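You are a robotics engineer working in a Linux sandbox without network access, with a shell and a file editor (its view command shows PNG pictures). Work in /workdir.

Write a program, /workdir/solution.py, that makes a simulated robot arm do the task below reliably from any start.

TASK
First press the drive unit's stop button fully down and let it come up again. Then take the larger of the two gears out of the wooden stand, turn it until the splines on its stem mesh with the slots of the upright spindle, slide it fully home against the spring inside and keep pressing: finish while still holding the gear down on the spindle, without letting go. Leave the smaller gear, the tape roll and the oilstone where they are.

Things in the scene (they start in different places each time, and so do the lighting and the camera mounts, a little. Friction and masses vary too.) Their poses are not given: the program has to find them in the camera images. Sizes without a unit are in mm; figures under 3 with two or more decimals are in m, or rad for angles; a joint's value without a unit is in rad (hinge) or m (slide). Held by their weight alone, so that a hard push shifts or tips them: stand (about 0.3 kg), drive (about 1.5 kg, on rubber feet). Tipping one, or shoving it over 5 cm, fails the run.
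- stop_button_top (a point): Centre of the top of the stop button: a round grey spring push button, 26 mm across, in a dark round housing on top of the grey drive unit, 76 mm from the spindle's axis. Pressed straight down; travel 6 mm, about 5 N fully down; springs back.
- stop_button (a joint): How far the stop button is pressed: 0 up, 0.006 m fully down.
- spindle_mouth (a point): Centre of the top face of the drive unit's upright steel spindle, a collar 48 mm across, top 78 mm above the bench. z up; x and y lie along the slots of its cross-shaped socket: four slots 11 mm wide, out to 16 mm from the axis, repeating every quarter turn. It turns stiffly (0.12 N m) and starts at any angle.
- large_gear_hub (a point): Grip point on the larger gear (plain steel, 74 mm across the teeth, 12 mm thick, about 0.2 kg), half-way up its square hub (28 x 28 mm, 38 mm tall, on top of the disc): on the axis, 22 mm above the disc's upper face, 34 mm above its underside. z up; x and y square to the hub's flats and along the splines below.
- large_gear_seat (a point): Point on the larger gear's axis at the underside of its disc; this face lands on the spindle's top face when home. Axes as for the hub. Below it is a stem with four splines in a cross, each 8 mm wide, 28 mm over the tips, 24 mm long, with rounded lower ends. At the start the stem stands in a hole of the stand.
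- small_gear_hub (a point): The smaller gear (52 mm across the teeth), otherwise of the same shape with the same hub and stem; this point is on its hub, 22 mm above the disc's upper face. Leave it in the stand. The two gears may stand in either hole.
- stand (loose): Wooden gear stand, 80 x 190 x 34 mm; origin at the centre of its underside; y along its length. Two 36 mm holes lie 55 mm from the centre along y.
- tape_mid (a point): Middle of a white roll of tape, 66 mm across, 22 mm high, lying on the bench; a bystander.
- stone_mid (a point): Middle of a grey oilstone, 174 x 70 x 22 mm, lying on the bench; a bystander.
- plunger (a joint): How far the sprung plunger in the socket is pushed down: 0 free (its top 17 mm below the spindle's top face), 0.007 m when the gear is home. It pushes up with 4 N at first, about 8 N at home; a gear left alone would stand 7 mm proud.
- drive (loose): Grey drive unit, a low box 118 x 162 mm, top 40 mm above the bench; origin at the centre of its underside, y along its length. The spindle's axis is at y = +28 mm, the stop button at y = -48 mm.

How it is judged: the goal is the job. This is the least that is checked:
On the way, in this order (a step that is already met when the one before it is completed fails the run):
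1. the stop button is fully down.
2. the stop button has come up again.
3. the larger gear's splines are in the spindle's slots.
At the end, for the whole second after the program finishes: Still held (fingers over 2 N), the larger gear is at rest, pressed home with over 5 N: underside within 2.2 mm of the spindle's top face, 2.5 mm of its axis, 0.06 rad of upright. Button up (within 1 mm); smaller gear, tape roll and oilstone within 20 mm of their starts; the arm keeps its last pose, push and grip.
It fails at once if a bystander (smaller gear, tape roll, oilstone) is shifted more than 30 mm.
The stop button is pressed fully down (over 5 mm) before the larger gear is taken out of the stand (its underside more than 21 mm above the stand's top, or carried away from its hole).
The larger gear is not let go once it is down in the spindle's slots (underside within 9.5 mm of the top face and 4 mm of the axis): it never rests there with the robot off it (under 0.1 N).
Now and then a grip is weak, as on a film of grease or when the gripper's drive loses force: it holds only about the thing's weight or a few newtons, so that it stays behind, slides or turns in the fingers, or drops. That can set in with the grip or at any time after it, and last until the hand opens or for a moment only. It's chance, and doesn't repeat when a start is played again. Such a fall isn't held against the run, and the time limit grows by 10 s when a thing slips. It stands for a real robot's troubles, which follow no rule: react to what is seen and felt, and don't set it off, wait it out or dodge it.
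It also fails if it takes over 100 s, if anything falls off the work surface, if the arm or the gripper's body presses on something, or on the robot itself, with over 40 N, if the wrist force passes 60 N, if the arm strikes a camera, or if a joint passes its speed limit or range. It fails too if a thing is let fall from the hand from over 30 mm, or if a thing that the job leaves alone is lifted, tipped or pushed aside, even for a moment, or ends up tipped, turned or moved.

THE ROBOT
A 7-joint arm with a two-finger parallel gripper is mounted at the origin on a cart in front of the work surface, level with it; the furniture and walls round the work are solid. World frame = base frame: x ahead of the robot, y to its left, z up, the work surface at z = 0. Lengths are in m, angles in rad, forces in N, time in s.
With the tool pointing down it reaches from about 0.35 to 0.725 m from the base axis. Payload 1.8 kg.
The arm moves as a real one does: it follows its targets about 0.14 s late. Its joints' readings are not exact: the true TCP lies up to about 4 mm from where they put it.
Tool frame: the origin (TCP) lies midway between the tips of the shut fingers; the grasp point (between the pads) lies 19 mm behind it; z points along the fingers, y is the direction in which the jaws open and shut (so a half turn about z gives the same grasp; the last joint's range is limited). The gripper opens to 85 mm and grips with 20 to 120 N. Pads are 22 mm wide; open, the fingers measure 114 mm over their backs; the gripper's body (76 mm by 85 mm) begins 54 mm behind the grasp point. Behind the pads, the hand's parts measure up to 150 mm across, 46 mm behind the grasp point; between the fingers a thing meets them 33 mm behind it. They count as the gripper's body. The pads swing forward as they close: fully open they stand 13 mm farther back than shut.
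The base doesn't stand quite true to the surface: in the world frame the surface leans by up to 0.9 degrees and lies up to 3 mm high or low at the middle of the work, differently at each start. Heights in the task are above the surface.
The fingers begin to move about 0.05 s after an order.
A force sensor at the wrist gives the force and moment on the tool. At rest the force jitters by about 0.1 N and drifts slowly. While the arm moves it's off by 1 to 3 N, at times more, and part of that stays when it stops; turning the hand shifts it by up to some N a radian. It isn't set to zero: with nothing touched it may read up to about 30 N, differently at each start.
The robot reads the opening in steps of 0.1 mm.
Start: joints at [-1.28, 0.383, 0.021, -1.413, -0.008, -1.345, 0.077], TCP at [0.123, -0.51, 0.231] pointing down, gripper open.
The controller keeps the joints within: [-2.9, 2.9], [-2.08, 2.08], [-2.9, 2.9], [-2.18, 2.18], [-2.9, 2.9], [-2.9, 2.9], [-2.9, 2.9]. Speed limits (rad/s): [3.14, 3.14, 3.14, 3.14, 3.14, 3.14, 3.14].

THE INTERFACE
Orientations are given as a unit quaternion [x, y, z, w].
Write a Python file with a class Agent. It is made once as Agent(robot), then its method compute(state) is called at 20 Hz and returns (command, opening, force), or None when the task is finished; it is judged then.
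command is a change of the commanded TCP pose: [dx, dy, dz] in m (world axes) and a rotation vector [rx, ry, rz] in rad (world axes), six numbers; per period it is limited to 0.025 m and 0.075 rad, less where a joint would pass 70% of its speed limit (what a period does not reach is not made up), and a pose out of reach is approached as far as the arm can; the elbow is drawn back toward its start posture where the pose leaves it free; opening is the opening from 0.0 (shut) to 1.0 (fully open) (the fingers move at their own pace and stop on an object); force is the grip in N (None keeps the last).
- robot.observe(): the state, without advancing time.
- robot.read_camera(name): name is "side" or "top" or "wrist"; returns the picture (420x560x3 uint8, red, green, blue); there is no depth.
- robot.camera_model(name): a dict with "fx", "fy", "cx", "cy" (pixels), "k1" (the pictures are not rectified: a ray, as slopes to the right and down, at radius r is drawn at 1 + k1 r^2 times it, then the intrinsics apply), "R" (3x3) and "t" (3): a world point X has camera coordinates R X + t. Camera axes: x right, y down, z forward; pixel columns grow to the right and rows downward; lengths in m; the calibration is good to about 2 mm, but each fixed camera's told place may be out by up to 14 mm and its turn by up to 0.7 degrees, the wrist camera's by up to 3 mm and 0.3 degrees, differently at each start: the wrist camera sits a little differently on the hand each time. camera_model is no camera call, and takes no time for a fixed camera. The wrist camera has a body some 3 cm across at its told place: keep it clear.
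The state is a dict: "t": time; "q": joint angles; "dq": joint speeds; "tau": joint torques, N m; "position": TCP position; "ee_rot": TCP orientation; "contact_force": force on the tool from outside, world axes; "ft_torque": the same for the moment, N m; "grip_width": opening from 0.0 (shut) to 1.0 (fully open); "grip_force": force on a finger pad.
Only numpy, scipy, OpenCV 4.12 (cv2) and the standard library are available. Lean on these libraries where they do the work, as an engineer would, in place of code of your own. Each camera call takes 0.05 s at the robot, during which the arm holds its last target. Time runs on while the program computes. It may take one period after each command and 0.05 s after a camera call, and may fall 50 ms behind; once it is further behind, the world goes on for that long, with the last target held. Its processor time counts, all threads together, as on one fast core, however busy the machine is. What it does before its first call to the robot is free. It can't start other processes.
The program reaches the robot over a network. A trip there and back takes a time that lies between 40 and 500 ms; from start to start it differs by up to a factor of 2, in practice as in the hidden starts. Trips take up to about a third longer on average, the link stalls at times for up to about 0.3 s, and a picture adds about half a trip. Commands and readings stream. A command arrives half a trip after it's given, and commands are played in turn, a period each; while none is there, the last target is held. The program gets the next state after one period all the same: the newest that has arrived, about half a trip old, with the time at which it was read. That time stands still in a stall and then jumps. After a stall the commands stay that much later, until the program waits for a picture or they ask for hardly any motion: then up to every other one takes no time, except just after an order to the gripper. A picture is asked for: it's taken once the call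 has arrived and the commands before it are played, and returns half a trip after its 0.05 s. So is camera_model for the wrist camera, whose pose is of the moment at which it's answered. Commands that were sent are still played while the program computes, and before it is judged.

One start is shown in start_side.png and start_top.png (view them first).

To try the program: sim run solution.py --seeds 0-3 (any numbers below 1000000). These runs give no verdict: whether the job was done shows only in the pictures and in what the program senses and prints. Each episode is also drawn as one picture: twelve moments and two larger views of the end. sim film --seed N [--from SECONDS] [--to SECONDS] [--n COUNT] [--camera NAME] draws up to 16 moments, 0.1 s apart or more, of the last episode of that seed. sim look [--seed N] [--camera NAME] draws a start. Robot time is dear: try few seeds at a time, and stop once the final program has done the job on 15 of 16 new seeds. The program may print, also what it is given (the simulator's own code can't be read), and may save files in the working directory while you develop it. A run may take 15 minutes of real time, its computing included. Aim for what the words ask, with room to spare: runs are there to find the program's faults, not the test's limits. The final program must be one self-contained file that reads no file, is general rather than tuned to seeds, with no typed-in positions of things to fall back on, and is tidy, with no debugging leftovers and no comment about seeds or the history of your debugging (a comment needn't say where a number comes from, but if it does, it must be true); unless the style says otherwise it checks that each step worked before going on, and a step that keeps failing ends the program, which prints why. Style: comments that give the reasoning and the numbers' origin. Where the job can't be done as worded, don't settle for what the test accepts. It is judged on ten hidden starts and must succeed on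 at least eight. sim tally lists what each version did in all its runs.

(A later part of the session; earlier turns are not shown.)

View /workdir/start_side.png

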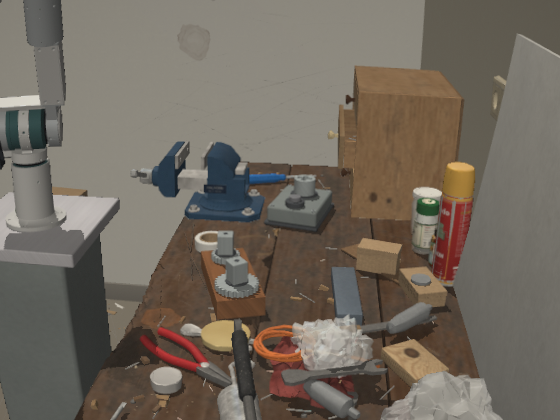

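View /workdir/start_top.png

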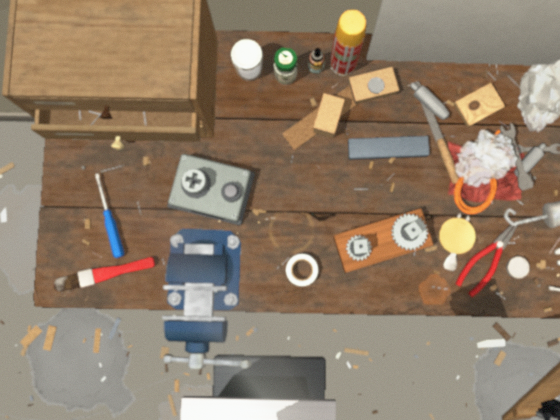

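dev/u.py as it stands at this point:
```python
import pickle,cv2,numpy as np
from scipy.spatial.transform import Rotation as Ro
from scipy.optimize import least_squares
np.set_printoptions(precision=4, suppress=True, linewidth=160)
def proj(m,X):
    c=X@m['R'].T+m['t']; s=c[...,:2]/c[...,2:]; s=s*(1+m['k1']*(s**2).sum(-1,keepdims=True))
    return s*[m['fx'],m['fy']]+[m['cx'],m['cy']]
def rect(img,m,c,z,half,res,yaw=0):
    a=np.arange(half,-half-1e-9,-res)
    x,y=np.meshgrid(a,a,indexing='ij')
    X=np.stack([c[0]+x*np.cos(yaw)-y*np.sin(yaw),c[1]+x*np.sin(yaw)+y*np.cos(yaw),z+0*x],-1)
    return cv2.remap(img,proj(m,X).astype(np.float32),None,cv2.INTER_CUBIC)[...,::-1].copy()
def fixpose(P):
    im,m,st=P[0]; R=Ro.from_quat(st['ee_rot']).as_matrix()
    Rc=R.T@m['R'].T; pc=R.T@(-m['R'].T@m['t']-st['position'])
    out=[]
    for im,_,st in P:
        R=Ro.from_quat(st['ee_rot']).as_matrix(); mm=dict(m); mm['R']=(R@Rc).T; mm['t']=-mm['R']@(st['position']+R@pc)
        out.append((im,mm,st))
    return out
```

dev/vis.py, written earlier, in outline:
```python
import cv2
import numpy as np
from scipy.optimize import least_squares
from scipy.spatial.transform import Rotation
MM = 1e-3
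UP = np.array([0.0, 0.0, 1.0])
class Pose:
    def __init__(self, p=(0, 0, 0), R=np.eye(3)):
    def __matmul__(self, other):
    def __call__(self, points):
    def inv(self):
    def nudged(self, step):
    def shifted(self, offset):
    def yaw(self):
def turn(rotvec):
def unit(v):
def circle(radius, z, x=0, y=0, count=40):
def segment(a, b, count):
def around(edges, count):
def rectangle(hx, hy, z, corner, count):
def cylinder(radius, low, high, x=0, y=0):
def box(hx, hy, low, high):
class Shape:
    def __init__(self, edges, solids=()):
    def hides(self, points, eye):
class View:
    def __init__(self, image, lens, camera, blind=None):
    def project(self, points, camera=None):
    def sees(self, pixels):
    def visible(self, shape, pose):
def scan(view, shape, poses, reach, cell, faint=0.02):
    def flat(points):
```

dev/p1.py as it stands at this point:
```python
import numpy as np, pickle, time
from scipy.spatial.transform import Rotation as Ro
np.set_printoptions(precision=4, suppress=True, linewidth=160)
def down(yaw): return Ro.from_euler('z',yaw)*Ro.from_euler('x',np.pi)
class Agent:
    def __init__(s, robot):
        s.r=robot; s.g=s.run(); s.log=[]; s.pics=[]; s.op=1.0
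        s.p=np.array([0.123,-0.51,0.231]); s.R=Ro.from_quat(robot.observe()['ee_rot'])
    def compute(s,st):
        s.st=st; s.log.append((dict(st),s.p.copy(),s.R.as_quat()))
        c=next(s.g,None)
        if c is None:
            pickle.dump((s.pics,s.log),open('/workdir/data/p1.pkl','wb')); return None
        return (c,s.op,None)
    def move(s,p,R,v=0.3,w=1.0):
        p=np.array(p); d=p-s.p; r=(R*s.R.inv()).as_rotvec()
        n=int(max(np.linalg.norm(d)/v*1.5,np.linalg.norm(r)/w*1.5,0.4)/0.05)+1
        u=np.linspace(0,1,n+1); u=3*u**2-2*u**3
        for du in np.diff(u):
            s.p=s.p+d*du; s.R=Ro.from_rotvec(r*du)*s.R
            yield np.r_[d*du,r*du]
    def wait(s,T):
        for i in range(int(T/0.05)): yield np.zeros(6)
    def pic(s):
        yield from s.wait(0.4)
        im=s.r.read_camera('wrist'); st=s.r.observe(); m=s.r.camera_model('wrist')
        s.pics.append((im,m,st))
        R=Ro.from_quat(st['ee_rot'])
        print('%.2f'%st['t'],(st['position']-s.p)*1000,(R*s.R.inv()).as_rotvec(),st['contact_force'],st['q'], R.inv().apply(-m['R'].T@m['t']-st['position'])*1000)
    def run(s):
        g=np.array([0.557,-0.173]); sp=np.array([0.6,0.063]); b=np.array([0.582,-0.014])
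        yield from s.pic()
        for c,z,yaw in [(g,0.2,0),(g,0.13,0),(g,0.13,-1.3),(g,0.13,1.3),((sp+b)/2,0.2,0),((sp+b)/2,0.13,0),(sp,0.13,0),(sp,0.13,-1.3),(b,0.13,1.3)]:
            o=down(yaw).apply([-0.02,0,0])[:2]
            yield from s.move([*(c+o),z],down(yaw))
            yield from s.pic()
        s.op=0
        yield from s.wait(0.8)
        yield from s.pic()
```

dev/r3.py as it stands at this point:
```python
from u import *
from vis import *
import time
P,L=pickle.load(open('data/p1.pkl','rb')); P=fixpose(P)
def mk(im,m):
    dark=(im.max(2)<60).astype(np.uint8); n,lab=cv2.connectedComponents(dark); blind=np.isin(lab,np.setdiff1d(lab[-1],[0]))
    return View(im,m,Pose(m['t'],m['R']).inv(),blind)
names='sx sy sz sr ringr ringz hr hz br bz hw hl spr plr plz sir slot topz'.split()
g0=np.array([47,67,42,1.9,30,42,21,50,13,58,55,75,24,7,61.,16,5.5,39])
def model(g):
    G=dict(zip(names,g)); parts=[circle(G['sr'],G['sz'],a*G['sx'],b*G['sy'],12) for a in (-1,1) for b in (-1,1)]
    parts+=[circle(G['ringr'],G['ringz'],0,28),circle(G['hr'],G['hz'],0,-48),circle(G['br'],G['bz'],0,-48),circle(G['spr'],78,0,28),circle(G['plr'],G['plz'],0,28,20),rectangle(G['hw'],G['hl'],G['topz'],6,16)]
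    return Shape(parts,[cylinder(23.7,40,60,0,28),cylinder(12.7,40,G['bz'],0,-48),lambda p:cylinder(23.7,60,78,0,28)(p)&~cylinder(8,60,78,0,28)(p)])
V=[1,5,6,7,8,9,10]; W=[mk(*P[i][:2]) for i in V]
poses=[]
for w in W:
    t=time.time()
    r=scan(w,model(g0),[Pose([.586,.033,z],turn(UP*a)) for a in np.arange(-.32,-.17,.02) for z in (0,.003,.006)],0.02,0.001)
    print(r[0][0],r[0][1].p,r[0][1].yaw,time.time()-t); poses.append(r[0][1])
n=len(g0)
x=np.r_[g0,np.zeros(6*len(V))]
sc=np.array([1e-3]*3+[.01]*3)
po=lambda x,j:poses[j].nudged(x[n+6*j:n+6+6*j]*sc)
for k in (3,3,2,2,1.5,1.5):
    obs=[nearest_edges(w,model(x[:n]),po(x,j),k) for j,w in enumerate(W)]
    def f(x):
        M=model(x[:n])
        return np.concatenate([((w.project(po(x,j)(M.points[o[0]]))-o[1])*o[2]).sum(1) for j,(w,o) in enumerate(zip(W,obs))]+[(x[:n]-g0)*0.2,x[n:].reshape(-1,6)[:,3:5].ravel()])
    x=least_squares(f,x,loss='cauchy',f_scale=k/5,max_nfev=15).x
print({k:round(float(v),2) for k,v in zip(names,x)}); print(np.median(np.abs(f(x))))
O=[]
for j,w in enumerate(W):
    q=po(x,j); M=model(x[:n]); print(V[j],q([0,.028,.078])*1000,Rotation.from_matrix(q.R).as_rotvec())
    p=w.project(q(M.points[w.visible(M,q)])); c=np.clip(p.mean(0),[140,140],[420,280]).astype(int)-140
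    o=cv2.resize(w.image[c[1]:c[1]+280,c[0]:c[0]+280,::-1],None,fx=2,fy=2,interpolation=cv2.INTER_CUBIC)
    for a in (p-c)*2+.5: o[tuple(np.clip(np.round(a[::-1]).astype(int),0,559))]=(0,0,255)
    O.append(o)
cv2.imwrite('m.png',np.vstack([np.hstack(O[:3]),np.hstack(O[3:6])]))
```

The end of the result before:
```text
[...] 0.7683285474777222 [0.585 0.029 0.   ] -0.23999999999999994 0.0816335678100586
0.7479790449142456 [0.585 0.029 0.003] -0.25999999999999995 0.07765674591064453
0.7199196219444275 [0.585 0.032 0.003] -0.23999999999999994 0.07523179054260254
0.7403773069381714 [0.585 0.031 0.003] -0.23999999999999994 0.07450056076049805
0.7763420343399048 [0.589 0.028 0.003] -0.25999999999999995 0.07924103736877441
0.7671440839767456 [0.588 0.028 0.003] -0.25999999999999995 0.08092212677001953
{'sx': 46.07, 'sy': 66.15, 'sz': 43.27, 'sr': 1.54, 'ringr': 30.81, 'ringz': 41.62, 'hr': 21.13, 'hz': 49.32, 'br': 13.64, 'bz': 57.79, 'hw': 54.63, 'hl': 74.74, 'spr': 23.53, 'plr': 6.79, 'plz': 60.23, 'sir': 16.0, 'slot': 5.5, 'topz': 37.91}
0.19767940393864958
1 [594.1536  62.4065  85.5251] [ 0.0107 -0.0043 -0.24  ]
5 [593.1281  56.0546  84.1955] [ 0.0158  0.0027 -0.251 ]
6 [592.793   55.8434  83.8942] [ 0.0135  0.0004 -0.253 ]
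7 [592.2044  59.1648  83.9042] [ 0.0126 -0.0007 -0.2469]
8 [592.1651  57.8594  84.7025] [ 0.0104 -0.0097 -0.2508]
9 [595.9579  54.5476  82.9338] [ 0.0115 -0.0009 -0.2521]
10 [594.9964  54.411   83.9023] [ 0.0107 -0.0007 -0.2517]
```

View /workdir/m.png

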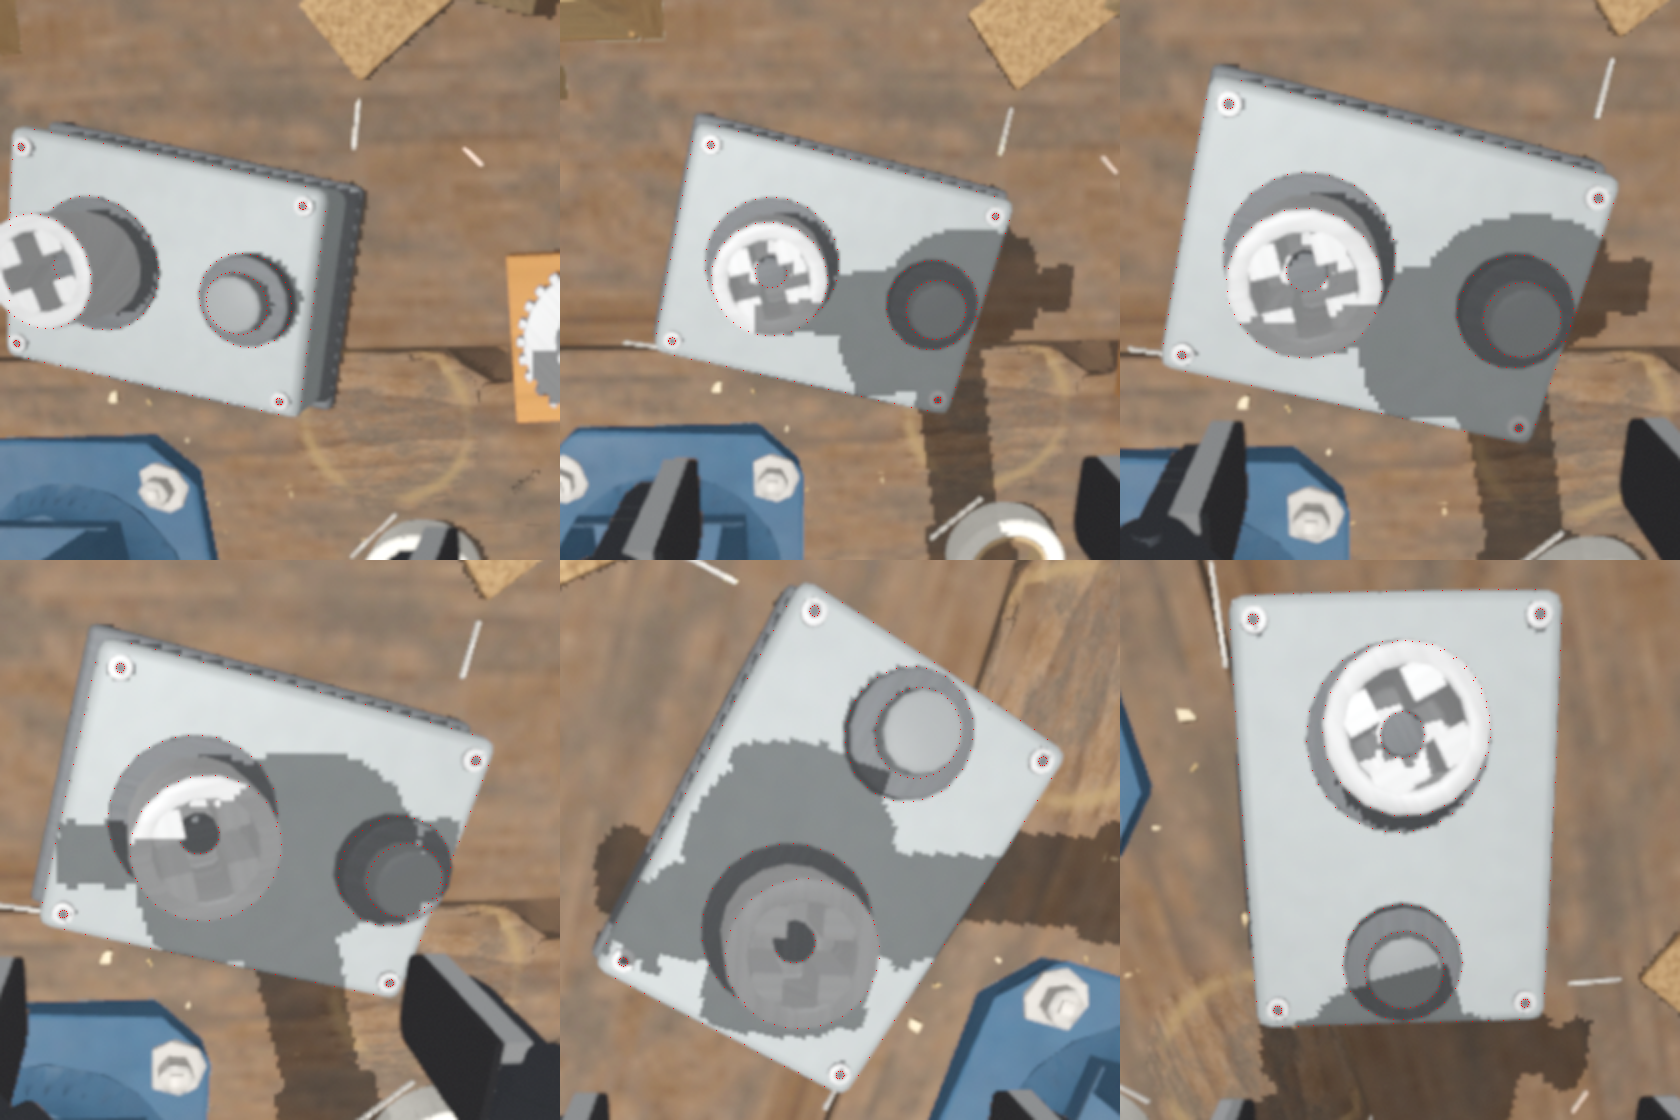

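```bash
cd /workdir; python3 - <<'E'
s=open('dev/p1.py').read()
s=s[:s.index('    def run(s):')].replace('p1.pkl','p2.pkl').replace("; m=s.r.camera_model('wrist')","; m=s.r.camera_model('wrist') if not s.pics else s.pics[0][1]")
s+='''    def run(s):
        yield from s.pic()
        s.R=down(Ro.from_quat(s.st['ee_rot']).as_euler('xyz')[2]+0.008)
        c=np.array([0.575,0.03,0.14]); R=down(-0.6)
        s.op=0
        yield from s.move(c,R)
        yield from s.wait(2.5); yield from s.pic()
        for d in ([0,.03,0],[0,-.03,0],[0.03,0,0],[0,0,0.03]):
            yield from s.move(c+d,R,0.1); yield from s.wait(0.3)
            yield from s.move(c,R,0.05)
            yield from s.wait(1.6); yield from s.pic()
        yield from s.move([0.5752,-0.0176,0.075],R,0.1)
        yield from s.wait(1.5); yield from s.pic()
        yield from s.wait(.3)
        f0=s.st['contact_force'][2]
        while s.st['contact_force'][2]-f0<9 and s.p[2]>0.045:
            s.p[2]-=0.0002; yield np.array([0,0,-.0002,0,0,0])
        yield from s.wait(2.0); yield from s.pic()
        yield from s.move([0.5752,-0.0176,0.075],R,0.05)
        yield from s.wait(1.0)
'''
open('dev/p2.py','w').write(s)
E
sim run dev/p2.py --seeds 0; python3 -c "
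import pickle,cv2,numpy as np
np.set_printoptions(precision=2, suppress=True, linewidth=160)
P,L=pickle.load(open('data/p2.pkl','rb'))
T=P[-2][2]['t']
for st,p,q in L[::2]:
    if 5<st['t']<13 or st['t']>T+1: print('%.2f'%st['t'],p*1000,st['position']*1000,st['contact_force'],st['tau'][:3])
"
```

```text
seed 0: ran (42.09 s)
  peaks (forces smoothed over 0.04 s; joint_speed as a share of its limit): {'wrist_N': 20.24, 'joint_speed': 0.22}
  printed:
    0.97 [ 6.2252  2.9492 -1.6545] [-0.0001  0.0001 -0.    ] [  6.505   12.6662 -21.5346] [-1.277   0.3833  0.0257 -1.4173  0.0039 -1.3455  0.0722] [  73.2111  -16.9098 -143.3676]
    8.84 [-0.3433 -0.47    0.2832] [-0.      0.     -0.0171] [  6.2634  12.9268 -21.5156] [ 0.0392  0.5426  0.1185 -1.42   -0.066  -1.1828  0.7834] [  13.2023  732.1055 -232.2439]
    13.32 [-0.322  -0.4712  0.3794] [ 0.     -0.0002 -0.0172] [  6.2824  12.7754 -21.5157] [ 0.0784  0.551   0.0578 -1.4079 -0.0327 -1.1833  0.7575] [  13.2376  732.0784 -232.266 ]
    17.77 [-0.4382 -0.4901  0.2634] [-0.      0.0003 -0.0171] [  6.0629  12.8482 -21.4975] [ 0.0871  0.5533  0.0441 -1.4052 -0.025  -1.1839  0.7516] [  13.2321  732.0785 -232.1259]
    22.15 [-0.4741 -0.4942  0.2957] [-0.      0.0001 -0.0171] [  6.2563  13.13   -21.4403] [ 0.0893  0.5537  0.0407 -1.4048 -0.0231 -1.1838  0.7501] [  13.2841  732.03   -232.1692]
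    26.62 [-0.3769 -0.4809  0.2556] [-0.      0.0001 -0.0172] [  6.2297  12.8694 -21.2676] [ 0.0901  0.5541  0.0394 -1.4043 -0.0224 -1.1838  0.7496] [  13.2246  732.0871 -232.2401]
    30.48 [-0.3469 -0.5851  0.2685] [-0.0001  0.     -0.0172] [  6.4102  13.0112 -21.3937] [ 0.0147  0.6215  0.0273 -1.4854 -0.0186 -1.035   0.664 ] [ -14.5156  693.3395 -297.1827]
    38.70 [-0.2207 -0.3181  4.5382] [ 0.0013 -0.0011 -0.0173] [ 1.8399 15.4419 -1.7533] [ 0.0152  0.6383  0.026  -1.5004 -0.0169 -1.0019  0.6629] [ -14.3235  693.0544 -312.8018]
seed 0 drawn, picture: /workdir/pics/film_3_0.png
1 run
5.03 [575.  30. 140.] [520.95 -29.1  151.31] [  6.67  12.75 -21.93] [  1.04 -12.64   0.91]
5.17 [575.  30. 140.] [536.28 -10.49 148.2 ] [  5.9   11.92 -22.35] [  1.04 -13.42   0.84]
5.28 [575.  30. 140.] [547.37   2.79 146.08] [  6.34  12.55 -21.72] [  0.87 -13.86  -0.28]
5.38 [575.  30. 140.] [556.62  12.82 144.25] [  6.35  13.37 -21.47] [  0.83 -14.47  -1.1 ]
5.47 [575.  30. 140.] [563.87  19.81 142.59] [  6.3   13.03 -21.46] [  0.93 -14.95  -1.02]
5.50 [575.  30. 140.] [565.4   21.13 142.25] [  6.01  12.67 -21.55] [  1.   -15.03  -0.96]
5.60 [575.  30. 140.] [570.2   25.69 141.12] [  6.22  13.11 -21.4 ] [  0.94 -15.34  -1.03]
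5.79 [575.  30. 140.] [574.19  28.77 140.36] [  6.38  12.74 -21.37] [  1.05 -15.35  -0.99]
5.83 [575.  30. 140.] [574.34  28.88 140.34] [  6.29  12.89 -21.55] [  1.1  -15.28  -0.97]
5.92 [575.  30. 140.] [574.57  28.94 140.34] [  6.36  12.91 -21.45] [  1.16 -15.23  -0.93]
6.08 [575.  30. 140.] [574.55  29.16 140.33] [  6.21  12.94 -21.49] [  1.12 -15.21  -1.05]
6.09 [575.  30. 140.] [574.54  29.18 140.32] [  6.31  12.92 -21.58] [  1.12 -15.24  -1.03]
6.19 [575.  30. 140.] [574.5   29.28 140.31] [  6.22  12.88 -21.67] [  1.14 -15.25  -1.07]
6.38 [575.  30. 140.] [574.4   29.41 140.29] [  6.26  12.95 -21.61] [  1.13 -15.26  -1.13]
6.50 [575.  30. 140.] [574.36  29.45 140.28] [  6.28  13.01 -21.55] [  1.13 -15.3   -1.2 ]
6.54 [575.  30. 140.] [574.34  29.46 140.28] [  6.22  12.94 -21.53] [  1.15 -15.29  -1.19]
6.62 [575.  30. 140.] [574.48  29.49 140.28] [  6.14  12.93 -21.51] [  1.15 -15.3   -1.21]
6.80 [575.  30. 140.] [574.57  29.53 140.28] [  6.23  13.   -21.45] [  1.13 -15.33  -1.29]
6.89 [575.  30. 140.] [574.59  29.53 140.28] [  6.27  12.88 -21.39] [  1.16 -15.35  -1.31]
6.99 [575.  30. 140.] [574.61  29.54 140.28] [  6.33  13.02 -21.49] [  1.16 -15.36  -1.33]
7.05 [575.  30. 140.] [574.62  29.54 140.28] [  6.25  12.91 -21.5 ] [  1.12 -15.36  -1.33]
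7.17 [575.  30. 140.] [574.63  29.54 140.28] [  6.16  13.06 -21.62] [  1.15 -15.36  -1.4 ]
7.28 [575.  30. 140.] [574.64  29.54 140.28] [  6.26  13.   -21.64] [  1.13 -15.38  -1.4 ]
7.38 [575.  30. 140.] [574.64  29.54 140.28] [  6.28  12.85 -21.53] [  1.15 -15.41  -1.44]
7.51 [575.  30. 140.] [574.64  29.54 140.28] [  6.18  13.02 -21.6 ] [  1.15 -15.39  -1.45]
7.58 [575.  30. 140.] [574.64  29.54 140.28] [  6.3   12.94 -21.51] [  1.14 -15.41  -1.49]
7.66 [575.  30. 140.] [574.65  29.54 140.28] [  6.26  13.03 -21.55] [  1.12 -15.41  -1.51]
7.78 [575.  30. 140.] [574.65  29.54 140.28] [  6.28  12.96 -21.68] [  1.14 -15.42  -1.53]
7.88 [575.  30. 140.] [574.65  29.54 140.28] [  6.23  12.8  -21.51] [  1.16 -15.43  -1.56]
7.97 [575.  30. 140.] [574.65  29.54 140.28] [  6.23  12.93 -21.57] [  1.14 -15.45  -1.55]
8.94 [575.    33.79 140.  ] [574.66  29.52 140.28] [  6.34  12.91 -21.56] [  1.14 -15.49  -1.69]
9.04 [575.    42.51 140.  ] [574.66  29.52 140.28] [  6.26  12.97 -21.5 ] [  1.13 -15.47  -1.69]
9.12 [575.    52.22 140.  ] [574.66  29.51 140.28] [  6.24  13.01 -21.43] [  1.14 -15.49  -1.69]
9.23 [575.    58.97 140.  ] [574.66  29.52 140.28] [  6.21  12.93 -21.54] [  1.13 -15.48  -1.69]
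9.33 [575.  60. 140.] [574.66  29.51 140.28] [  6.25  12.98 -21.53] [  1.18 -15.47  -1.69]
9.43 [575.  60. 140.] [574.64  29.67 140.33] [  6.29  12.79 -21.34] [  1.24 -15.02  -1.61]
9.52 [575.  60. 140.] [574.49  30.59 140.25] [  6.02  12.89 -21.74] [  1.27 -15.38  -1.64]
9.58 [575.    59.07 140.  ] [574.79  31.09 140.35] [  6.37  12.48 -21.43] [  1.41 -15.43  -1.48]
9.73 [575.    56.57 140.  ] [575.38  37.01 140.52] [  6.52  11.88 -21.4 ] [  2.37 -15.3   -0.92]
9.84 [575.    52.91 140.  ] [575.    52.38 140.12] [  6.42  13.86 -21.17] [  1.23 -15.75  -1.22]
9.94 [575.    48.52 140.  ] [573.86  63.89 139.92] [  5.37  15.68 -22.12] [ -0.22 -15.38  -2.68]
10.03 [575.    43.82 140.  ] [574.79  61.23 140.29] [  6.45  13.29 -22.  ] [  1.37 -15.32  -1.58]
10.13 [575.    39.22 140.  ] [574.79  59.98 140.32] [  6.35  12.96 -21.58] [  1.23 -15.61  -1.68]
10.23 [575.    35.14 140.  ] [574.67  60.21 140.28] [  6.08  13.32 -21.4 ] [  0.94 -15.55  -1.94]
10.34 [575.    32.01 140.  ] [574.69  58.54 140.31] [  6.24  12.65 -21.59] [ -1.45 -15.67  -1.66]
10.44 [575.    30.24 140.  ] [574.49  57.35 140.23] [  6.07  13.63 -21.5 ] [ -1.97 -16.14  -2.1 ]
10.54 [575.  30. 140.] [574.72  53.15 140.34] [  6.59  12.73 -21.31] [ -1.65 -16.89  -1.88]
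10.56 [575.  30. 140.] [574.75  52.3  140.35] [  6.36  12.88 -21.41] [ -1.56 -17.05  -1.84]
10.66 [575.  30. 140.] [574.91  47.4  140.39] [  6.62  12.48 -21.29] [ -1.51 -18.04  -1.85]
10.82 [575.  30. 140.] [575.53  39.7  140.46] [  6.07  12.41 -21.47] [ -1.42 -19.8   -1.75]
10.94 [575.  30. 140.] [575.83  34.54 140.51] [  6.38  12.62 -21.69] [ -1.33 -21.11  -1.76]
11.04 [575.  30. 140.] [575.78  31.47 140.43] [  6.35  12.57 -21.31] [ -1.28 -21.97  -1.72]
11.14 [575.  30. 140.] [575.2   29.87 140.05] [  5.87  12.67 -21.44] [ -1.27 -22.66  -1.74]
11.22 [575.  30. 140.] [575.01  29.63 139.91] [  6.21  12.91 -21.55] [ -0.53 -23.07  -1.87]
11.30 [575.  30. 140.] [574.85  29.53 139.85] [  5.98  12.91 -21.51] [  0.29 -23.4   -1.96]
11.40 [575.  30. 140.] [574.81  28.5  139.91] [  6.13  12.71 -21.48] [  1.52 -23.71  -1.83]
11.51 [575.  30. 140.] [574.68  28.45 139.93] [  6.18  12.86 -21.7 ] [  1.18 -23.91  -1.86]
11.60 [575.  30. 140.] [574.58  28.82 139.94] [  6.15  12.97 -21.47] [  1.1  -23.98  -1.93]
11.66 [575.  30. 140.] [574.51  28.96 139.95] [  6.23  12.86 -21.37] [  1.15 -23.95  -1.92]
11.82 [575.  30. 140.] [574.34  29.32 139.99] [  6.29  12.84 -21.57] [  1.13 -23.71  -1.94]
11.95 [575.  30. 140.] [574.22  29.44 140.02] [  6.44  12.87 -21.64] [  1.14 -23.3   -1.96]
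12.05 [575.  30. 140.] [574.13  29.48 140.04] [  6.25  12.92 -21.6 ] [  1.14 -22.88  -1.93]
12.12 [575.  30. 140.] [574.07  29.49 140.06] [  6.41  12.84 -21.51] [  1.14 -22.49  -1.95]
12.24 [575.  30. 140.] [573.97  29.48 140.08] [  6.35  12.95 -21.61] [  1.16 -21.76  -1.95]
12.34 [575.  30. 140.] [573.9   29.47 140.1 ] [  6.36  12.93 -21.56] [  1.15 -21.07  -1.95]
12.43 [575.  30. 140.] [573.83  29.45 140.12] [  6.22  13.02 -21.51] [  1.12 -20.33  -1.96]
31.54 [575.2 -17.6  72. ] [574.88 -18.14  75.04] [  6.27  13.05 -21.05] [ -1.55 -16.16   0.01]
31.64 [575.2 -17.6  71.6] [574.78 -18.08  74.47] [  6.17  13.08 -21.29] [ -1.58 -16.37   0.05]
31.75 [575.2 -17.6  71.2] [574.8  -18.16  74.01] [  6.24  13.13 -21.24] [ -1.57 -16.36   0.05]
31.82 [575.2 -17.6  70.8] [574.81 -18.08  73.73] [  6.44  13.06 -21.2 ] [ -1.55 -16.36   0.05]
31.82 [575.2 -17.6  70.4] [574.81 -18.08  73.73] [  6.44  13.06 -21.2 ] [ -1.55 -16.36   0.05]
32.05 [575.2 -17.6  70. ] [574.83 -18.12  72.79] [  6.33  13.03 -21.23] [ -1.59 -16.39   0.11]
32.13 [575.2 -17.6  69.6] [574.84 -18.09  72.46] [  6.29  13.03 -21.23] [ -1.59 -16.38   0.11]
32.21 [575.2 -17.6  69.2] [574.84 -17.99  72.21] [  6.37  12.9  -21.28] [ -1.61 -16.47  -0.11]
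32.32 [575.2 -17.6  68.8] [574.87 -17.89  72.06] [  6.37  12.91 -21.37] [ -1.6  -16.34  -0.16]
32.42 [575.2 -17.6  68.4] [574.88 -17.86  71.78] [  6.21  13.04 -21.25] [ -1.62 -16.38  -0.24]
32.54 [575.2 -17.6  68. ] [574.87 -17.95  71.31] [  6.23  12.96 -21.24] [ -1.61 -16.39  -0.34]
32.65 [575.2 -17.6  67.6] [574.86 -17.85  70.86] [  6.32  12.77 -21.27] [ -1.6  -16.39  -0.43]
32.73 [575.2 -17.6  67.2] [574.88 -17.97  70.55] [  6.3   12.86 -21.23] [ -1.58 -16.38  -0.5 ]
32.83 [575.2 -17.6  66.8] [574.87 -17.89  70.14] [  6.18  12.91 -21.21] [ -1.59 -16.43  -0.57]
32.97 [575.2 -17.6  66.4] [574.87 -17.88  69.6 ] [  6.17  12.86 -21.27] [ -1.58 -16.42  -0.72]
33.06 [575.2 -17.6  66. ] [574.87 -17.94  69.24] [  6.1   12.94 -21.18] [ -1.53 -16.42  -0.81]
33.16 [575.2 -17.6  65.6] [574.87 -17.87  68.84] [  6.42  13.13 -21.26] [ -1.51 -16.45  -0.92]
33.24 [575.2 -17.6  65.2] [574.88 -17.93  68.51] [  6.47  12.99 -21.31] [ -1.5  -16.42  -1.02]
33.35 [575.2 -17.6  64.8] [574.87 -17.87  68.07] [  6.56  12.91 -21.2 ] [ -1.45 -16.45  -1.15]
33.45 [575.2 -17.6  64.4] [574.88 -17.89  67.67] [  6.28  13.13 -21.22] [ -1.4  -16.44  -1.26]
33.57 [575.2 -17.6  64. ] [574.88 -17.86  67.45] [  6.24  13.18 -20.03] [ -1.38 -15.92  -1.45]
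33.63 [575.2 -17.6  63.6] [574.88 -17.86  67.36] [  6.25  13.21 -19.98] [ -1.33 -15.7   -1.54]
33.73 [575.2 -17.6  63.2] [574.88 -17.86  66.9 ] [  6.26  13.27 -19.75] [ -1.31 -15.67  -1.65]
33.81 [575.2 -17.6  62.8] [574.88 -17.86  66.55] [  6.43  13.19 -19.39] [ -1.24 -15.53  -1.77]
33.91 [575.2 -17.6  62.4] [574.89 -17.85  66.1 ] [  6.27  13.04 -19.08] [ -1.22 -15.43  -1.92]
34.01 [575.2 -17.6  62. ] [574.89 -17.85  65.67] [  6.2   13.05 -18.88] [ -1.15 -15.31  -2.08]
34.09 [575.2 -17.6  61.6] [574.89 -17.85  65.33] [  6.22  13.18 -18.69] [ -1.1  -15.22  -2.22]
34.19 [575.2 -17.6  61.2] [574.89 -17.85  64.92] [  6.14  13.14 -18.58] [ -1.03 -15.11  -2.38]
34.36 [575.2 -17.6  60.8] [574.89 -17.85  64.24] [  6.35  13.41 -18.11] [ -0.92 -14.92  -2.34]
34.39 [575.2 -17.6  60.4] [574.89 -17.85  64.11] [  6.11  13.31 -18.08] [ -0.88 -14.89  -2.4 ]
34.52 [575.2 -17.6  60. ] [574.89 -17.85  63.6 ] [  6.29  13.53 -17.64] [ -0.79 -14.74  -2.44]
34.62 [575.2 -17.6  59.6] [574.89 -17.85  63.2 ] [  6.11  13.56 -17.49] [ -0.74 -14.64  -2.46]
34.76 [575.2 -17.6  59.2] [574.89 -17.85  62.63] [  6.36  13.74 -17.04] [ -0.63 -14.48  -2.51]
34.83 [575.2 -17.6  58.8] [574.89 -17.85  62.33] [  6.26  13.86 -16.83] [ -0.58 -14.41  -2.54]
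34.93 [575.2 -17.6  58.4] [574.89 -17.85  61.93] [  6.24  13.94 -16.85] [ -0.5  -14.28  -2.6 ]
35.08 [575.2 -17.6  58. ] [574.89 -17.85  61.36] [  6.25  13.93 -16.47] [ -0.39 -14.14  -2.65]
35.15 [575.2 -17.6  57.6] [574.89 -17.86  61.32] [  6.23  14.09 -15.1 ] [ -0.35 -13.54  -2.71]
35.25 [575.2 -17.6  57.2] [574.89 -17.86  61.3 ] [  6.11  14.2  -14.07] [ -0.35 -13.01  -2.69]
35.35 [575.2 -17.6  56.8] [574.9  -17.87  61.26] [  5.6   14.29 -12.85] [ -0.32 -12.44  -2.73]
35.46 [575.2 -17.6  56.4] [574.92 -17.87  61.22] [  4.88  14.43 -11.41] [ -0.29 -11.88  -2.74]
35.57 [575.2 -17.6  56.4] [574.92 -17.88  61.17] [ 4.61 14.47 -9.87] [ -0.28 -11.01  -2.78]
35.67 [575.2 -17.6  56.4] [574.93 -17.88  61.13] [ 4.21 14.69 -8.51] [ -0.26 -10.4   -2.53]
35.77 [575.2 -17.6  56.4] [574.94 -17.89  61.09] [ 3.71 14.79 -7.22] [-0.25 -9.8  -2.54]
35.86 [575.2 -17.6  56.4] [574.95 -17.9   61.06] [ 3.24 14.95 -6.01] [-0.23 -9.26 -2.52]
35.96 [575.2 -17.6  56.4] [574.96 -17.9   61.02] [ 2.82 15.14 -4.65] [-0.2  -8.65 -2.49]
36.02 [575.2 -17.6  56.4] [574.96 -17.91  61.  ] [ 2.47 15.09 -3.84] [-0.22 -8.3  -2.49]
36.12 [575.2 -17.6  56.4] [574.97 -17.91  60.96] [ 2.06 15.3  -2.41] [-0.19 -7.69 -2.48]
36.27 [575.2 -17.6  56.4] [574.98 -17.92  60.94] [ 1.77 15.39 -1.74] [-0.14 -7.44 -2.44]
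36.37 [575.2 -17.6  56.4] [574.98 -17.92  60.94] [ 1.82 15.43 -1.74] [-0.17 -7.45 -2.45]
36.48 [575.2 -17.6  56.4] [574.98 -17.92  60.94] [ 1.89 15.43 -1.74] [-0.14 -7.44 -2.46]
36.58 [575.2 -17.6  56.4] [574.98 -17.91  60.94] [ 1.73 15.46 -1.78] [-0.14 -7.43 -2.47]
36.59 [575.2 -17.6  56.4] [574.98 -17.92  60.94] [ 1.8  15.46 -1.64] [-0.16 -7.43 -2.46]
36.67 [575.2 -17.6  56.4] [574.98 -17.92  60.94] [ 1.85 15.43 -1.68] [-0.14 -7.43 -2.46]
36.87 [575.2 -17.6  56.4] [574.98 -17.92  60.94] [ 1.69 15.42 -1.77] [-0.11 -7.44 -2.48]
36.92 [575.2 -17.6  56.4] [574.98 -17.92  60.94] [ 1.81 15.5  -1.69] [-0.14 -7.43 -2.46]
37.02 [575.2 -17.6  56.4] [574.98 -17.92  60.94] [ 1.78 15.5  -1.7 ] [-0.11 -7.41 -2.45]
37.16 [575.2 -17.6  56.4] [574.98 -17.91  60.94] [ 1.74 15.49 -1.67] [-0.11 -7.42 -2.48]
37.23 [575.2 -17.6  56.4] [574.98 -17.92  60.94] [ 1.75 15.56 -1.68] [-0.11 -7.42 -2.46]
37.33 [575.2 -17.6  56.4] [574.98 -17.92  60.94] [ 1.74 15.51 -1.74] [-0.1  -7.44 -2.48]
37.44 [575.2 -17.6  56.4] [574.98 -17.92  60.94] [ 1.76 15.49 -1.72] [-0.11 -7.43 -2.47]
37.52 [575.2 -17.6  56.4] [574.98 -17.92  60.94] [ 1.79 15.45 -1.72] [-0.11 -7.42 -2.49]
37.62 [575.2 -17.6  56.4] [574.98 -17.92  60.94] [ 1.74 15.36 -1.75] [-0.09 -7.42 -2.49]
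37.75 [575.2 -17.6  56.4] [574.98 -17.92  60.94] [ 1.88 15.38 -1.78] [-0.09 -7.4  -2.49]
37.83 [575.2 -17.6  56.4] [574.98 -17.92  60.94] [ 1.86 15.46 -1.9 ] [-0.09 -7.4  -2.5 ]
38.80 [575.2  -17.6   57.78] [574.98 -17.92  60.94] [ 1.84 15.51 -1.7 ] [-0.08 -7.39 -2.48]
38.89 [575.2  -17.6   61.22] [574.98 -17.92  60.94] [ 1.87 15.43 -1.72] [-0.08 -7.41 -2.5 ]
38.98 [575.2 -17.6  65.7] [574.98 -17.92  60.94] [ 1.92 15.53 -1.69] [-0.07 -7.4  -2.5 ]
39.08 [575.2  -17.6   70.18] [574.98 -17.92  60.94] [ 1.92 15.47 -1.74] [-0.05 -7.38 -2.52]
39.14 [575.2  -17.6   73.62] [574.98 -17.92  60.94] [ 1.86 15.55 -1.66] [-0.05 -7.38 -2.5 ]
39.24 [575.2 -17.6  75. ] [574.98 -17.92  60.94] [ 1.89 15.47 -1.66] [-0.1  -8.19 -2.48]
39.27 [575.2 -17.6  75. ] [574.98 -17.92  60.94] [ 1.83 15.51 -1.77] [-0.1  -9.21 -2.47]
39.38 [575.2 -17.6  75. ] [574.96 -17.92  60.94] [ 2.46 15.57 -2.05] [ -0.17 -13.95  -2.4 ]
39.53 [575.2 -17.6  75. ] [574.87 -17.89  61.23] [  6.25  14.8  -12.08] [ -0.39 -21.46  -2.18]
39.68 [575.2 -17.6  75. ] [574.68 -17.95  64.53] [  9.93  14.75 -18.2 ] [ -0.61 -25.16  -1.86]
39.77 [575.2 -17.6  75. ] [572.49 -19.21  67.87] [  6.2   13.1  -20.73] [ -0.71 -26.41  -1.58]
39.88 [575.2 -17.6  75. ] [570.83 -19.9   70.54] [  6.13  12.76 -21.35] [ -0.58 -27.15  -1.15]
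39.98 [575.2 -17.6  75. ] [572.74 -19.31  72.74] [  6.17  13.26 -21.49] [ -0.52 -26.92  -0.74]
40.08 [575.2 -17.6  75. ] [574.46 -19.67  73.91] [  6.15  12.77 -21.4 ] [ -0.54 -27.15  -0.4 ]
40.19 [575.2 -17.6  75. ] [574.51 -18.84  74.57] [  6.36  13.15 -21.33] [ -0.57 -27.11  -0.25]
40.29 [575.2 -17.6  75. ] [574.69 -18.97  74.95] [  6.16  13.   -21.43] [ -0.59 -27.08  -0.04]
```

```bash
cd /workdir; python3 - <<'E'
s=open('dev/r3.py').read()
s=s.replace("p1.pkl","p2.pkl").replace("V=[1,5,6,7,8,9,10]","V=[1,2,3,4,5,6,7]").replace("g0=np.array([47,67,42,1.9,30,42,21,50,13,58,55,75,24,7,61.,16,5.5,39])","g0=np.array([46,66,43,1.6,31,41.5,21,49.5,13.3,58,54.7,74.7,23.7,7,61.,16,5.5,38])").replace("*0.2,x[n:]","*5,x[n:]")
open('dev/r4.py','w').write(s)
E
python3 dev/r4.py
```

View /workdir/pics/film_3_0.png

```text
0.7626454830169678 [0.586 0.03  0.006] -0.23999999999999994 0.08684301376342773
0.7630600929260254 [0.586 0.03  0.006] -0.23999999999999994 0.08189177513122559
0.7643862962722778 [0.586 0.03  0.006] -0.23999999999999994 0.0872201919555664
0.7615391612052917 [0.586 0.03  0.006] -0.23999999999999994 0.08510994911193848
0.7628287076950073 [0.586 0.03  0.006] -0.23999999999999994 0.08123564720153809
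0.5178819894790649 [0.586 0.03  0.006] -0.23999999999999994 0.08501291275024414
0.47848695516586304 [0.587 0.03  0.006] -0.23999999999999994 0.09219074249267578
{'sx': 45.97, 'sy': 65.96, 'sz': 42.76, 'sr': 1.54, 'ringr': 30.75, 'ringz': 40.91, 'hr': 21.16, 'hz': 48.39, 'br': 13.49, 'bz': 56.58, 'hw': 54.67, 'hl': 74.75, 'spr': 23.33, 'plr': 6.71, 'plz': 60.97, 'sir': 16.0, 'slot': 5.5, 'topz': 37.15}
0.18730381340369237
1 [593.013   56.7914  85.2068] [ 0.0133 -0.002  -0.2517]
2 [592.9551  56.7727  84.816 ] [ 0.0137 -0.0026 -0.2521]
3 [593.0044  56.784   85.2983] [ 0.0135 -0.0021 -0.2518]
4 [593.0108  56.8401  85.3013] [ 0.013  -0.0023 -0.2517]
5 [593.0548  56.802   85.3003] [ 0.0133 -0.0022 -0.2519]
6 [593.1279  56.2406  85.968 ] [ 0.021   0.0034 -0.2503]
7 [593.0976  55.7816  85.93  ] [ 0.021   0.0024 -0.2516]
```

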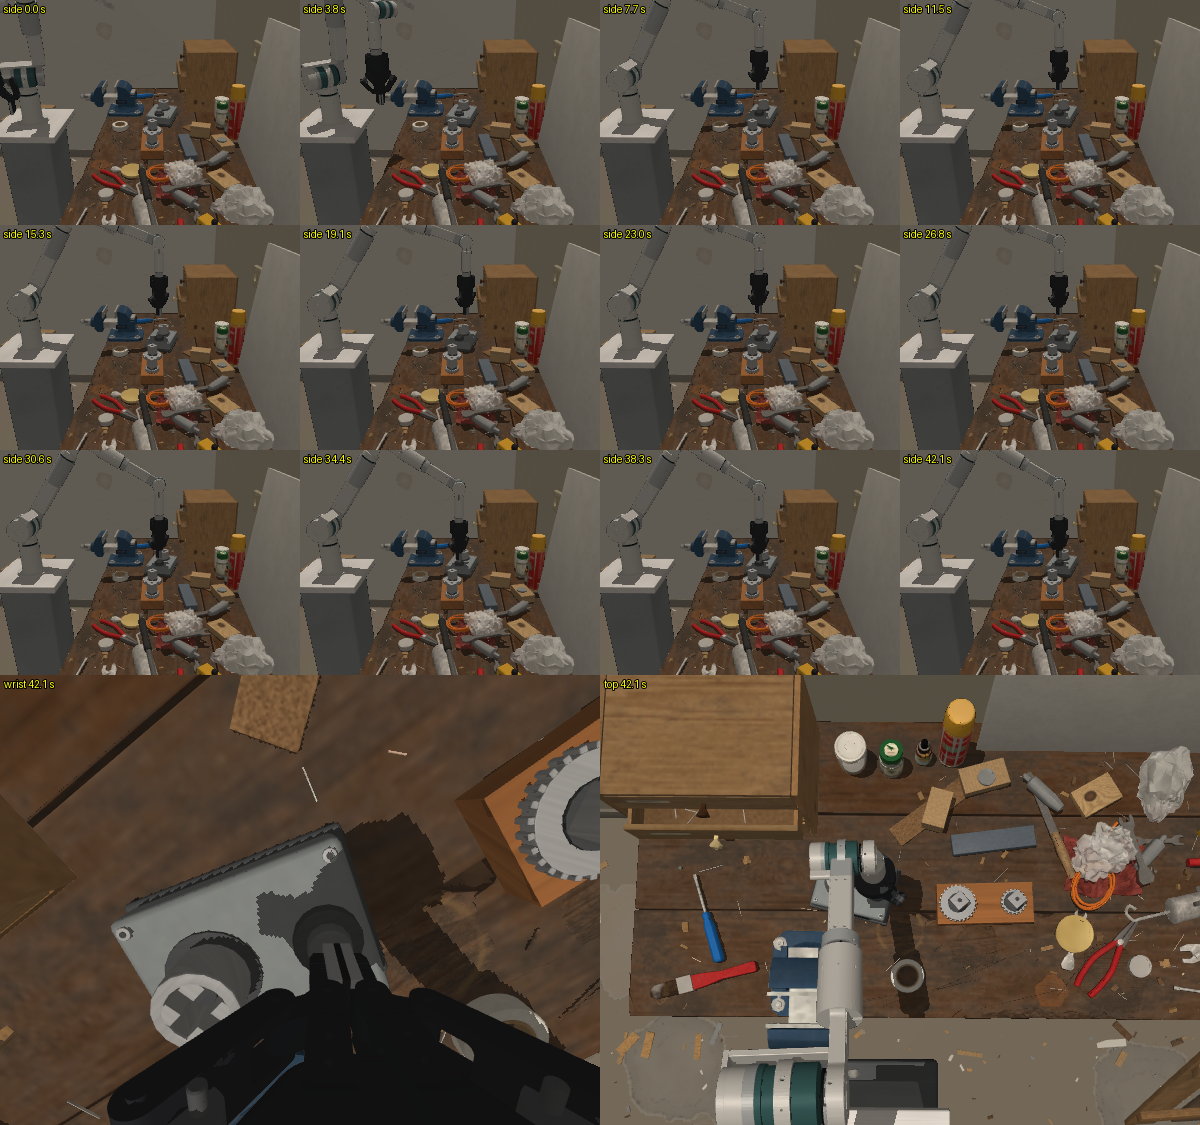

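```bash
cd /workdir; cat > dev/r5.py <<'E'
from u import *
from vis import *
import time
P,L=pickle.load(open('data/p1.pkl','rb')); P=fixpose(P)
def mk(im,m):
    dark=(im.max(2)<60).astype(np.uint8); n,lab=cv2.connectedComponents(dark); blind=np.isin(lab,np.setdiff1d(lab[-1],[0]))
    return View(im,m,Pose(m['t'],m['R']).inv(),blind)
names='tip root tw phase dr dz spot spz hub'.split()
g0=np.array([37,34,2.1,0,20,12.5,4,50.3,14])
def model(g):
    G=dict(zip(names,g)); a=np.pi/26
    tooth=np.vstack([segment((G['tip'],-.5,12),(G['tip'],.5,12),1),segment((35,G['tw'],12),(36,G['tw'],12),1),segment((35,-G['tw'],12),(36,-G['tw'],12),1),[[G['root']*np.cos(a),G['root']*np.sin(a),12,-np.sin(a),np.cos(a),0]]])
    R=turn(UP*G['phase']*.01); t=around(tooth,26); t=np.c_[t[:,:3]@R.T,t[:,3:]@R.T]
    h=G['hub']
    parts=[t,circle(G['dr'],G['dz'],count=32),circle(G['spot'],G['spz'],count=12),rectangle(h,h,50,1,8),rectangle(h,h,12.5,3,6),around(segment((h,h,14),(h,h,48),5),4)]
    return Shape(parts,[box(13.8,13.8,12,49.8)])
V=[1,2,3,4]; W=[mk(*P[i][:2]) for i in V]
poses=[]
for w in W:
    t=time.time()
    r=scan(w,model(g0),[Pose([.555,-.173,z],turn(UP*a)) for a in np.arange(0,np.pi,.03) for z in (0.038,)],0.02,0.0007,0.012)
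    print([(round(a,2),round(b.yaw,2)) for a,b in r[:10]],r[0][1].p,time.time()-t); poses.append(r[0][1])
n=len(g0)
x=np.r_[g0,np.zeros(6*len(V))]
sc=np.array([1e-3]*3+[.01]*3)
po=lambda x,j:poses[j].nudged(x[n+6*j:n+6+6*j]*sc)
for k in (2,2,2,1.5,1.5):
    obs=[nearest_edges(w,model(x[:n]),po(x,j),k) for j,w in enumerate(W)]
    def f(x):
        M=model(x[:n])
        return np.concatenate([((w.project(po(x,j)(M.points[o[0]]))-o[1])*o[2]).sum(1) for j,(w,o) in enumerate(zip(W,obs))]+[(x[:n]-g0)*0.2,x[n:].reshape(-1,6)[:,3:5].ravel()])
    x=least_squares(f,x,loss='cauchy',f_scale=k/5,max_nfev=15).x
print({k:round(float(v),2) for k,v in zip(names,x)}); print(np.median(np.abs(f(x))))
O=[]
for j,w in enumerate(W):
    q=po(x,j); M=model(x[:n]); print(V[j],q([0,0,0])*1000,Rotation.from_matrix(q.R).as_rotvec())
    p=w.project(q(M.points[w.visible(M,q)])); c=p.mean(0).astype(int)-70
    o=cv2.resize(w.image[c[1]:c[1]+140,c[0]:c[0]+140,::-1],None,fx=4,fy=4,interpolation=cv2.INTER_CUBIC)
    for a in (p-c)*4+1.5: cv2.circle(o,tuple(np.round(a).astype(int)),1,(0,0,255),-1)
    O.append(o)
cv2.imwrite('m.png',np.vstack([np.hstack(O[:2]),np.hstack(O[2:])]))
d,st=pickle.load(open('data/p0.pkl','rb'))
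cv2.imwrite('m2.png',np.hstack([cv2.resize(d[c][0][...,::-1],None,fx=1.5,fy=1.5) for c in ('top','side')]))
E
python3 dev/r5.py
```

View /workdir/m.png

View /workdir/m2.png

```text
[(0.62, np.float64(2.04)), (0.62, np.float64(2.28)), (0.6, np.float64(0.6)), (0.59, np.float64(1.8)), (0.58, np.float64(0.36)), (0.58, np.float64(0.84)), (0.58, np.float64(0.57)), (0.57, np.float64(2.52)), (0.56, np.float64(0.33)), (0.56, np.float64(2.76))] [ 0.5536 -0.1695  0.038 ] 0.22344684600830078
[(0.62, np.float64(0.57)), (0.61, np.float64(2.28)), (0.6, np.float64(0.81)), (0.59, np.float64(2.04)), (0.59, np.float64(2.25)), (0.59, np.float64(0.33)), (0.57, np.float64(2.01)), (0.54, np.float64(1.05)), (0.54, np.float64(2.52)), (0.53, np.float64(0.09))] [ 0.5508 -0.1758  0.038 ] 0.22637295722961426
[(0.68, np.float64(0.57)), (0.67, np.float64(0.81)), (0.65, np.float64(2.28)), (0.64, np.float64(2.25)), (0.59, np.float64(2.04)), (0.58, np.float64(2.01)), (0.57, np.float64(0.6)), (0.57, np.float64(0.84)), (0.57, np.float64(0.33)), (0.56, np.float64(2.49))] [ 0.5529 -0.1751  0.038 ] 0.2303483486175537
[(0.65, np.float64(2.25)), (0.65, np.float64(0.57)), (0.64, np.float64(0.81)), (0.61, np.float64(0.09)), (0.61, np.float64(2.28)), (0.6, np.float64(1.53)), (0.59, np.float64(0.33)), (0.59, np.float64(2.01)), (0.59, np.float64(1.05)), (0.58, np.float64(1.77))] [ 0.5529 -0.1786  0.038 ] 0.2346336841583252
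{'tip': 37.09, 'root': 33.88, 'tw': 2.18, 'phase': -7.92, 'dr': 18.99, 'dz': 14.14, 'spot': 3.74, 'spz': 51.45, 'hub': 13.72}
0.1888884563885393
1 [ 554.0128 -169.3022   39.9252] [ 0.0075 -0.016   2.113 ]
2 [ 550.4152 -175.9836   38.1594] [ 0.0081 -0.0041  0.6532]
3 [ 553.0369 -175.0877   39.6884] [ 0.005  -0.0082  0.6536]
4 [ 552.5481 -178.9311   38.6446] [ 0.0023 -0.0014  2.3403]
```

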